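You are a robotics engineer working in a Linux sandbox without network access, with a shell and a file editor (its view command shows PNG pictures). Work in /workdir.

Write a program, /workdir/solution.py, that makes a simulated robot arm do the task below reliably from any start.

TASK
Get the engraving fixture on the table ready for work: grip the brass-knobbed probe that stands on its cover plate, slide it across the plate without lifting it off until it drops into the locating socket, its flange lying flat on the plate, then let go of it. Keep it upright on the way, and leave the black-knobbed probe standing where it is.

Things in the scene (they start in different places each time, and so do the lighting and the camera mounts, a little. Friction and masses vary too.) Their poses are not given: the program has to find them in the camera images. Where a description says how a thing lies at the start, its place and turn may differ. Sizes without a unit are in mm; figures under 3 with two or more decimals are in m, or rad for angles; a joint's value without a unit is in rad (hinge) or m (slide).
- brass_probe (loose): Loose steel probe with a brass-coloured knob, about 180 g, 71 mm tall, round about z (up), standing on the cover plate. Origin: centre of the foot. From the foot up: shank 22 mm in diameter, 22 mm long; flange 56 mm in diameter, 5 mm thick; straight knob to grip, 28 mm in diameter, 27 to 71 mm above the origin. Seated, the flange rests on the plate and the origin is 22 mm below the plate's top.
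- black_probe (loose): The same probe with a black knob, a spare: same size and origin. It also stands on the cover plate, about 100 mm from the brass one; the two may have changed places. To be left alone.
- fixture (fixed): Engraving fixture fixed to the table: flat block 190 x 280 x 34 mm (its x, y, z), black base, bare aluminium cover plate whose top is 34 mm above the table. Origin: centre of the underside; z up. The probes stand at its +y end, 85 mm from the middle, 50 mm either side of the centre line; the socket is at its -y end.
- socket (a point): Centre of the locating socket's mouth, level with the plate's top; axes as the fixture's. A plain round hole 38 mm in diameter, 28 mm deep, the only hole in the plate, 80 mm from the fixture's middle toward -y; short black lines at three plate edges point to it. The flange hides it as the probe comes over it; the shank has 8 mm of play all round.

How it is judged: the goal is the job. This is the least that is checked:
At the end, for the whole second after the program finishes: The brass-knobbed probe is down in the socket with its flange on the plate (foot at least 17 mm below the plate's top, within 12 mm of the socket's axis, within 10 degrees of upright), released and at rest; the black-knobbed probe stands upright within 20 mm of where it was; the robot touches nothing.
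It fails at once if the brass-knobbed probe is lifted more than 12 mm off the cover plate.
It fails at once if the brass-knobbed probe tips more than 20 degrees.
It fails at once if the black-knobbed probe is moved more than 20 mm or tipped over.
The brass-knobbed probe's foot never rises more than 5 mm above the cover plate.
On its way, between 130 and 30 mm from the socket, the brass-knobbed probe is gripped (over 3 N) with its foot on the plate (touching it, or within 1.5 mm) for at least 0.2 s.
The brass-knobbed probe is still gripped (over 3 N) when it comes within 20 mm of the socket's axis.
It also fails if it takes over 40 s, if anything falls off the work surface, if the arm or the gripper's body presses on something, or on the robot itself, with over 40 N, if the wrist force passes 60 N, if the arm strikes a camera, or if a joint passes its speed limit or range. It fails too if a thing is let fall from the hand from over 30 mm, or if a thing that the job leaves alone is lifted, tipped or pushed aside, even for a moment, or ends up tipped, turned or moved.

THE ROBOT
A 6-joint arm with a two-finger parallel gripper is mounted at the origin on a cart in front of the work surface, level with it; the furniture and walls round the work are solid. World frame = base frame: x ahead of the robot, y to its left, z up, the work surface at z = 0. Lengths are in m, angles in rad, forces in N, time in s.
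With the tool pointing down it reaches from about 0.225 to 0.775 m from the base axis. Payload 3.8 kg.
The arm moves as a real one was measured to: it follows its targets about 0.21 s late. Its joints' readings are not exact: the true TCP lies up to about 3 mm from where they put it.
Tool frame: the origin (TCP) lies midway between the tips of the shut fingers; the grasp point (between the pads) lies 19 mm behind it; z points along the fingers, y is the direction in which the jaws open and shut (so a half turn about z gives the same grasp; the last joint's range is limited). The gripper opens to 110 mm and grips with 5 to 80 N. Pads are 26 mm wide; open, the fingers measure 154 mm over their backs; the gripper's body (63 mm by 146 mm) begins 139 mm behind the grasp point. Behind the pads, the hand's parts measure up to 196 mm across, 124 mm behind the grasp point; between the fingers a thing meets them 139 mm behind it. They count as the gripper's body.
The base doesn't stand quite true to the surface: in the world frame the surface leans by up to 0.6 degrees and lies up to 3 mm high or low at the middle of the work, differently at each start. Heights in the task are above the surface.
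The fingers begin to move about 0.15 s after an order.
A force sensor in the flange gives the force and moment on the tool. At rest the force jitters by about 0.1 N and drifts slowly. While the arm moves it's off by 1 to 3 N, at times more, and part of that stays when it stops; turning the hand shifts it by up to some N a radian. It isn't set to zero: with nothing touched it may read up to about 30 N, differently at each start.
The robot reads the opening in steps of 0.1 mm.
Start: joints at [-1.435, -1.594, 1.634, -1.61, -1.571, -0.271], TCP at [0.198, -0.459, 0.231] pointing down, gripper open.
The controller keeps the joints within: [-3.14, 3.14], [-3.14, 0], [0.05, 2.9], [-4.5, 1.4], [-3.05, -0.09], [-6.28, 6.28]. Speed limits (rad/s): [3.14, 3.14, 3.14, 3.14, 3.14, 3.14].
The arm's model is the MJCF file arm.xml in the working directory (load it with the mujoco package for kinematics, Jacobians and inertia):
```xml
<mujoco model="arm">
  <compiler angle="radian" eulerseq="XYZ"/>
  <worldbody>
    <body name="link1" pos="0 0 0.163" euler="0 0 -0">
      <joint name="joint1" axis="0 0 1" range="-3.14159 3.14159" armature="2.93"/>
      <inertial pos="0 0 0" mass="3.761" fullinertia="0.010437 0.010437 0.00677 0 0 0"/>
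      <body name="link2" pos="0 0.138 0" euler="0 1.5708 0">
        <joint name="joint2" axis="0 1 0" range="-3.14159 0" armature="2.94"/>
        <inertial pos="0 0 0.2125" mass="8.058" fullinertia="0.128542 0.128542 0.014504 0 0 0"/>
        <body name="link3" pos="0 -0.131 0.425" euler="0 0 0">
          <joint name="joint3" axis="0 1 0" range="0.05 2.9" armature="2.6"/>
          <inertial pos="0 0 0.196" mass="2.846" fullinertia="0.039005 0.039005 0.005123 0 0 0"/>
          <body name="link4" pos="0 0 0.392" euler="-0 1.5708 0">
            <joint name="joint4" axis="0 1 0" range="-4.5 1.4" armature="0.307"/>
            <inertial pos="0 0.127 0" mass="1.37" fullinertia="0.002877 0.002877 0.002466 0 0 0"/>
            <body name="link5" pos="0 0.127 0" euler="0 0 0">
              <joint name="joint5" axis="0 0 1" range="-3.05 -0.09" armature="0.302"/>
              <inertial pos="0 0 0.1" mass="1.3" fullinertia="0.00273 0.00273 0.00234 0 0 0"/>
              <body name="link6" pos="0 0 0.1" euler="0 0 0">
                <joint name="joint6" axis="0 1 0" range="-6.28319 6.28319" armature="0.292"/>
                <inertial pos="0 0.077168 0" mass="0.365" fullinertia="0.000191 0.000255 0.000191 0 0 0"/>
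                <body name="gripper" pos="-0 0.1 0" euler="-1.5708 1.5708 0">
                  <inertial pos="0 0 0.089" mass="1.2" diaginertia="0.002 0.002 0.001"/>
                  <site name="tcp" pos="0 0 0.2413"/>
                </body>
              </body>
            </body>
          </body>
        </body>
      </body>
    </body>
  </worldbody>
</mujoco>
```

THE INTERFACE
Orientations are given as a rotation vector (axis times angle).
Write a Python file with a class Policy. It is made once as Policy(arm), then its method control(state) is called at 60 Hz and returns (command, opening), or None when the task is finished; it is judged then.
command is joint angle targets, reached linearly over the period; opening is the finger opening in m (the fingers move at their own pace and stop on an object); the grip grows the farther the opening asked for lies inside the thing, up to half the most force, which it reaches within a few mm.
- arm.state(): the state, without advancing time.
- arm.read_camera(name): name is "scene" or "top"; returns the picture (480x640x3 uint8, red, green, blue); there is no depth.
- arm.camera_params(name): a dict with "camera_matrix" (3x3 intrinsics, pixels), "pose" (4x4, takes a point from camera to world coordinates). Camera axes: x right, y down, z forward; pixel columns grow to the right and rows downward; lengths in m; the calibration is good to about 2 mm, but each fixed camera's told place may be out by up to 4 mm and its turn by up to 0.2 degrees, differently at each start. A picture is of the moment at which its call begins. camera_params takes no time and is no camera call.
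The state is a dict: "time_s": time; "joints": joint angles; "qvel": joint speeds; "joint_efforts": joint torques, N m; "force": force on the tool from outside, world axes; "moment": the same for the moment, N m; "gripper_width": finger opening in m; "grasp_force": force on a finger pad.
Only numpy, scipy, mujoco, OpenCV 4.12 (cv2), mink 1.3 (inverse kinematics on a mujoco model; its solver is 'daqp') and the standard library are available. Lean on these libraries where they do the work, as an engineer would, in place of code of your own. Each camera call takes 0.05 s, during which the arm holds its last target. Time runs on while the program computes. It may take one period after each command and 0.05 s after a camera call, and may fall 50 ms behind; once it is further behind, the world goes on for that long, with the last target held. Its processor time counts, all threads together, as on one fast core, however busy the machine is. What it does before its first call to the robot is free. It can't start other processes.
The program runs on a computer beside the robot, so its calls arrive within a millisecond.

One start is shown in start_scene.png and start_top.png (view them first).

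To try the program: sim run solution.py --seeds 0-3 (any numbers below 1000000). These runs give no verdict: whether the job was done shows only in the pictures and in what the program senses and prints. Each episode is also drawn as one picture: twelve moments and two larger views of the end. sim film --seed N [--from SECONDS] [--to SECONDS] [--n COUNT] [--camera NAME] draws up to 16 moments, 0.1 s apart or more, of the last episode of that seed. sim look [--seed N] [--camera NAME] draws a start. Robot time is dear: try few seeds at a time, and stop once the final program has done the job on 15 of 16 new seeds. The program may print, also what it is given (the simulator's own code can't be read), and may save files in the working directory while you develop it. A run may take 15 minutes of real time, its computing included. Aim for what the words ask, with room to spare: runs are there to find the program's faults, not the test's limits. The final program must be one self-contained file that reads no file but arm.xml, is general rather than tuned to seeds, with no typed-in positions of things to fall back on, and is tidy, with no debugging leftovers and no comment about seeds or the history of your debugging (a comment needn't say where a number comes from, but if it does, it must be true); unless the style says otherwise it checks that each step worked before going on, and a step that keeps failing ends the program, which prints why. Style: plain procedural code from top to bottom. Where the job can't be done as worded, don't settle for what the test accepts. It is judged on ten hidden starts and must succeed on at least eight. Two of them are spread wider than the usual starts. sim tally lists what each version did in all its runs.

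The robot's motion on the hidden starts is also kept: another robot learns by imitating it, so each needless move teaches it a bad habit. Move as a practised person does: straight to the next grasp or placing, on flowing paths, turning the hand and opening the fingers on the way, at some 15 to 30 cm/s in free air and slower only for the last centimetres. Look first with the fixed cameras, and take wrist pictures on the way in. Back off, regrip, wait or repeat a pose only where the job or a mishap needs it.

View /workdir/start_scene.png

View /workdir/start_top.png

```bash
cd /workdir; ls -la; cat arm.xml; sim --help; sim run --help; sim look --help; sim film --help; nproc
```

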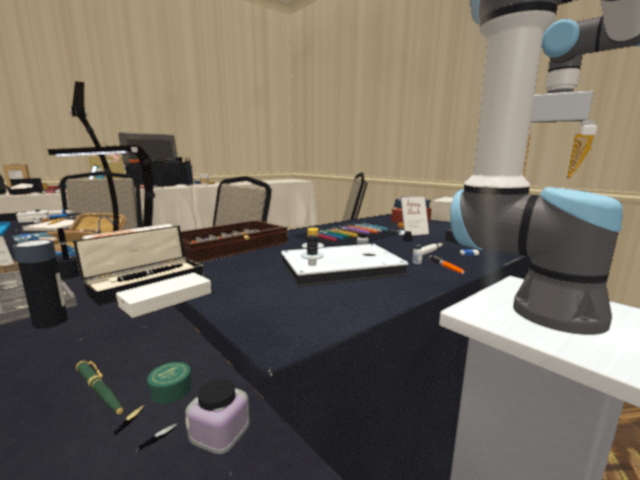

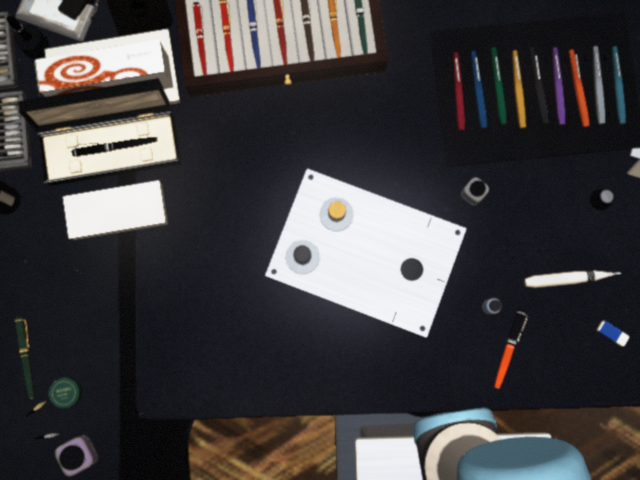

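```text
total 876
drwxr-xr-x  3 agent agent   4096 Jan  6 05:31 .
drwxr-xr-x 23 root  root    4096 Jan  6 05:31 ..
-rw-r--r--  1 agent agent   1907 Jan  1  1970 arm.xml
drwxr-xr-x  2 agent agent   4096 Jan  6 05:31 pics
-rw-r--r--  1 agent agent 421975 Jan  1  1970 start_scene.png
-rw-r--r--  1 agent agent 453420 Jan  1  1970 start_top.png
<mujoco model="arm">
  <compiler angle="radian" eulerseq="XYZ"/>
  <worldbody>
    <body name="link1" pos="0 0 0.163" euler="0 0 -0">
      <joint name="joint1" axis="0 0 1" range="-3.14159 3.14159" armature="2.93"/>
      <inertial pos="0 0 0" mass="3.761" fullinertia="0.010437 0.010437 0.00677 0 0 0"/>
      <body name="link2" pos="0 0.138 0" euler="0 1.5708 0">
        <joint name="joint2" axis="0 1 0" range="-3.14159 0" armature="2.94"/>
        <inertial pos="0 0 0.2125" mass="8.058" fullinertia="0.128542 0.128542 0.014504 0 0 0"/>
        <body name="link3" pos="0 -0.131 0.425" euler="0 0 0">
          <joint name="joint3" axis="0 1 0" range="0.05 2.9" armature="2.6"/>
          <inertial pos="0 0 0.196" mass="2.846" fullinertia="0.039005 0.039005 0.005123 0 0 0"/>
          <body name="link4" pos="0 0 0.392" euler="-0 1.5708 0">
            <joint name="joint4" axis="0 1 0" range="-4.5 1.4" armature="0.307"/>
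            <inertial pos="0 0.127 0" mass="1.37" fullinertia="0.002877 0.002877 0.002466 0 0 0"/>
            <body name="link5" pos="0 0.127 0" euler="0 0 0">
              <joint name="joint5" axis="0 0 1" range="-3.05 -0.09" armature="0.302"/>
              <inertial pos="0 0 0.1" mass="1.3" fullinertia="0.00273 0.00273 0.00234 0 0 0"/>
              <body name="link6" pos="0 0 0.1" euler="0 0 0">
                <joint name="joint6" axis="0 1 0" range="-6.28319 6.28319" armature="0.292"/>
                <inertial pos="0 0.077168 0" mass="0.365" fullinertia="0.000191 0.000255 0.000191 0 0 0"/>
                <body name="gripper" pos="-0 0.1 0" euler="-1.5708 1.5708 0">
                  <inertial pos="0 0 0.089" mass="1.2" diaginertia="0.002 0.002 0.001"/>
                  <site name="tcp" pos="0 0 0.2413"/>
                </body>
              </body>
            </body>
          </body>
        </body>
      </body>
    </body>
  </worldbody>
</mujoco>usage: sim [-h] {run,look,film,tally} ...

positional arguments:
  {run,look,film,tally}

options:
  -h, --help            show this help message and exit
usage: sim run [-h] [--seeds SEEDS] [--film] program

positional arguments:
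  program

options:
  -h, --help     show this help message and exit
  --seeds SEEDS
  --film
usage: sim look [-h] [--seed SEED] [--camera CAMERA]

options:
  -h, --help       show this help message and exit
  --seed SEED
  --camera CAMERA
usage: sim film [-h] [--seed SEED] [--from START] [--to STOP] [--n N]
                [--camera CAMERA]

options:
  -h, --help       show this help message and exit
  --seed SEED
  --from START
  --to STOP
  --n N
  --camera CAMERA
4
```

```bash
cd /workdir; for s in 0 1 2 3 4 5 6 7; do sim look --seed $s --camera top; done; sim look --seed 0; ls pics; sim tally
```

```text
picture: /workdir/pics/look_1.png
picture: /workdir/pics/look_2.png
picture: /workdir/pics/look_3.png
picture: /workdir/pics/look_4.png
picture: /workdir/pics/look_5.png
picture: /workdir/pics/look_6.png
picture: /workdir/pics/look_7.png
picture: /workdir/pics/look_8.png
picture: /workdir/pics/look_9.png
look_1.png
look_2.png
look_3.png
look_4.png
look_5.png
look_6.png
look_7.png
look_8.png
look_9.png
no runs yet
```

```bash
cd /workdir; python3 -c "
import cv2,numpy as np
im=[cv2.imread(f'pics/look_{i}.png') for i in range(1,10)]
print([i.shape for i in im])
cv2.imwrite('m.png',np.vstack([np.hstack(im[0:3]),np.hstack(im[3:6]),np.hstack(im[6:8]+[cv2.resize(im[8],(640,480))])]))
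"
```

View /workdir/m.png

```text
[(480, 640, 3), (480, 640, 3), (480, 640, 3), (480, 640, 3), (480, 640, 3), (480, 640, 3), (480, 640, 3), (480, 640, 3), (480, 640, 3)]
```

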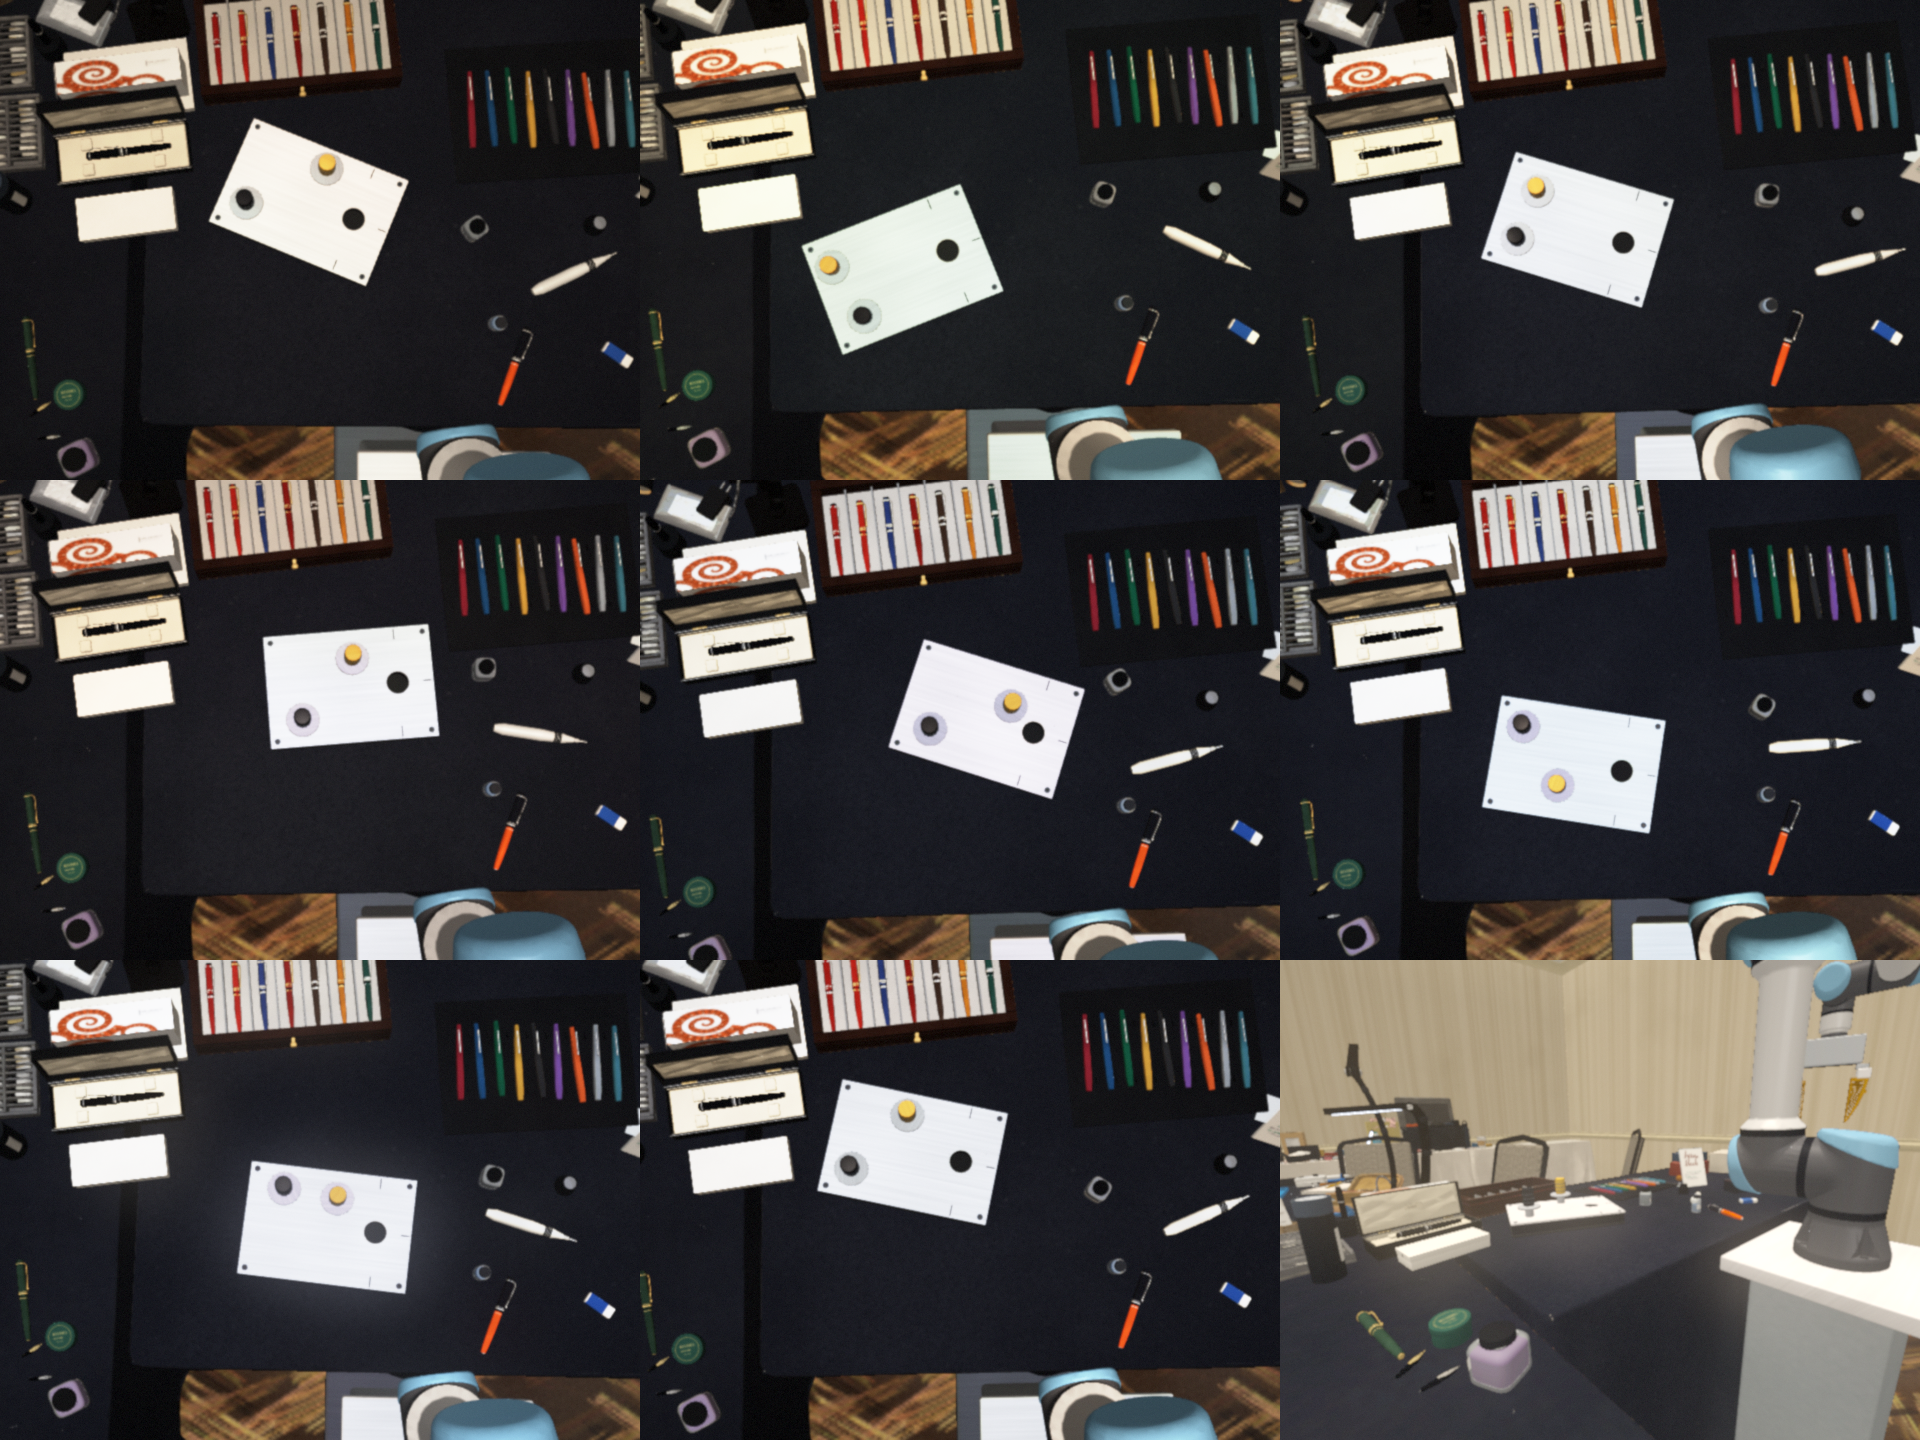

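```bash
cd /workdir; mkdir -p data; cat > grab.py <<'E'
import numpy as np, os, pickle
class Policy:
    def __init__(s, arm):
        d={n:(arm.read_camera(n),arm.camera_params(n)) for n in("top","scene")}
        d['state']=arm.state()
        k=len(os.listdir('data'))
        pickle.dump(d,open(f'data/g{os.getpid()}_{k}.pkl','wb'))
        np.set_printoptions(precision=4,suppress=True)
        print(k,d['top'][1],d['scene'][1],d['state'])
    def control(s,state): return None
E
sim run grab.py --seeds 0-3; ls data pics
```

```text
seed 0: ran (1.4 s)
  peaks (forces smoothed over 0.04 s; joint_speed as a share of its limit): {'wrist_N': 0.03, 'joint_speed': 0.0}
  printed:
    3 {'camera_matrix': array([[807.2215,   0.    , 312.2937],
           [  0.    , 807.2215, 248.2789],
           [  0.    ,   0.    ,   1.    ]]), 'pose': array([[ 0.0041, -0.9905,  0.1372,  0.3003],
           [-1.    , -0.0036,  0.0039,  0.2304],
           [-0.0034, -0.1372, -0.9905,  1.3578],
           [ 0.    ,  0.    ,  0.    ,  1.    ]])} {'camera_matrix': array([[337.7024,   0.    , 318.2224],
           [  0.    , 337.7024, 246.105 ],
           [  0.    ,   0.    ,   1.    ]]), 'pose': array([[-0.6483, -0.1796,  0.7399, -0.166 ],
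           [-0.7608,  0.1917, -0.62  ,  0.7201],
           [-0.0305, -0.9649, -0.2609,  0.2694],
           [ 0.    ,  0.    ,  0.    ,  1.    ]])} {'time_s': 0.1, 'joints': array([-1.4353, -1.5943,  1.6338, -1.6103, -1.5708, -0.2713]), 'qvel': array([-0.    , -0.0003,  0.0007,  0.0002,  0.0002, -0.0002]), 'joint_efforts': array([ -0.038 , -23.3415, -24.5844,  -2.8647,   0.0488,   0.0318]), 'force': array([  7.0532,  13.1513, -22.1627]), 'moment': array([ 0.4772, -0.4543, -0.1199]), 'grasp_force': 0.0, 'gripper_width': 0.11045999999999999}
seed 1: ran (1.4 s)
  peaks (forces smoothed over 0.04 s; joint_speed as a share of its limit): {'wrist_N': 0.04, 'joint_speed': 0.0}
  printed:
    2 {'camera_matrix': array([[807.2215,   0.    , 312.2937],
           [  0.    , 807.2215, 248.2789],
           [  0.    ,   0.    ,   1.    ]]), 'pose': array([[-0.0192, -0.9943,  0.1045,  0.3135],
           [-0.9998,  0.0184, -0.0085,  0.2273],
           [ 0.0065, -0.1047, -0.9945,  1.3534],
           [ 0.    ,  0.    ,  0.    ,  1.    ]])} {'camera_matrix': array([[337.7024,   0.    , 318.2224],
           [  0.    , 337.7024, 246.105 ],
           [  0.    ,   0.    ,   1.    ]]), 'pose': array([[-0.6197, -0.2132,  0.7554, -0.1485],
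           [-0.7849,  0.1669, -0.5968,  0.7395],
           [ 0.0012, -0.9627, -0.2707,  0.2731],
           [ 0.    ,  0.    ,  0.    ,  1.    ]])} {'time_s': 0.1, 'joints': array([-1.4353, -1.5943,  1.6338, -1.6103, -1.5708, -0.2713]), 'qvel': array([0.0005, 0.    , 0.0006, 0.0009, 0.0003, 0.0002]), 'joint_efforts': array([  0.1794, -23.4959, -24.5681,  -2.7657,   0.0016,   0.059 ]), 'force': array([  2.0732, -12.8733,  -5.6465]), 'moment': array([-0.1562, -0.0143, -0.0097]), 'grasp_force': 0.0, 'gripper_width': 0.11045999999999999}
seed 2: ran (1.4 s)
  peaks (forces smoothed over 0.04 s; joint_speed as a share of its limit): {'wrist_N': 0.02, 'joint_speed': 0.0}
  printed:
    1 {'camera_matrix': array([[807.2215,   0.    , 312.2937],
           [  0.    , 807.2215, 248.2789],
           [  0.    ,   0.    ,   1.    ]]), 'pose': array([[-0.0289, -0.9905,  0.1343,  0.2844],
           [-0.9995,  0.0304,  0.0092,  0.2104],
           [-0.0132, -0.134 , -0.9909,  1.3778],
           [ 0.    ,  0.    ,  0.    ,  1.    ]])} {'camera_matrix': array([[337.7024,   0.    , 318.2224],
           [  0.    , 337.7024, 246.105 ],
           [  0.    ,   0.    ,   1.    ]]), 'pose': array([[-0.6313, -0.2099,  0.7466, -0.1705],
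           [-0.7756,  0.1753, -0.6064,  0.7177],
           [-0.0036, -0.9619, -0.2735,  0.2761],
           [ 0.    ,  0.    ,  0.    ,  1.    ]])} {'time_s': 0.1, 'joints': array([-1.4353, -1.5943,  1.6338, -1.6103, -1.5708, -0.2713]), 'qvel': array([ 0.0008,  0.0004,  0.0004,  0.0002,  0.0005, -0.0002]), 'joint_efforts': array([ -0.2204, -23.1455, -24.6762,  -2.7114,  -0.024 ,  -0.0554]), 'force': array([ -0.4705,  -4.7909, -19.2736]), 'moment': array([-0.0474,  0.278 , -0.065 ]), 'grasp_force': 0.0, 'gripper_width': 0.11045999999999999}
seed 3: ran (1.4 s)
  peaks (forces smoothed over 0.04 s; joint_speed as a share of its limit): {'wrist_N': 0.02, 'joint_speed': 0.0}
  printed:
    0 {'camera_matrix': array([[807.2215,   0.    , 312.2937],
           [  0.    , 807.2215, 248.2789],
           [  0.    ,   0.    ,   1.    ]]), 'pose': array([[-0.0124, -0.9914,  0.1301,  0.2886],
           [-0.9999,  0.0134,  0.0066,  0.2155],
           [-0.0083, -0.13  , -0.9915,  1.37  ],
           [ 0.    ,  0.    ,  0.    ,  1.    ]])} {'camera_matrix': array([[337.7024,   0.    , 318.2224],
           [  0.    , 337.7024, 246.105 ],
           [  0.    ,   0.    ,   1.    ]]), 'pose': array([[-0.6174, -0.2087,  0.7585, -0.1639],
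           [-0.7865,  0.1456, -0.6002,  0.7301],
           [ 0.0148, -0.9671, -0.254 ,  0.2713],
           [ 0.    ,  0.    ,  0.    ,  1.    ]])} {'time_s': 0.1, 'joints': array([-1.4353, -1.5943,  1.6338, -1.6103, -1.5708, -0.2713]), 'qvel': array([ 0.0001, -0.0001, -0.0002,  0.0002,  0.0005,  0.    ]), 'joint_efforts': array([ -0.2491, -23.534 , -24.5953,  -2.8399,  -0.0974,   0.0079]), 'force': array([6.2198, 0.1288, 0.8525]), 'moment': array([ 0.0071, -0.0771, -0.0461]), 'grasp_force': 0.0, 'gripper_width': 0.11045999999999999}
4 run
data:
g1001_3.pkl
g1002_1.pkl
g1003_0.pkl
g1004_2.pkl

pics:
look_1.png
look_2.png
look_3.png
look_4.png
look_5.png
look_6.png
look_7.png
look_8.png
look_9.png
```

```bash
cd /workdir; python3 -c "
import cv2,numpy as np,pickle,glob
rows=[];rs=[]
for f in sorted(glob.glob('data/g*')):
    d=pickle.load(open(f,'rb'))
    rows.append(cv2.resize(d['top'][0][100:370,150:460,::-1],None,fx=3,fy=3,interpolation=cv2.INTER_CUBIC))
    rs.append(cv2.resize(d['scene'][0][190:310,220:450,::-1],None,fx=4,fy=4,interpolation=cv2.INTER_CUBIC))
cv2.imwrite('m.png',np.vstack([np.hstack(rows[:2]),np.hstack(rows[2:])]))
cv2.imwrite('m2.png',np.vstack([np.hstack(rs[:2]),np.hstack(rs[2:])]))
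"
```

View /workdir/m.png

View /workdir/m2.png

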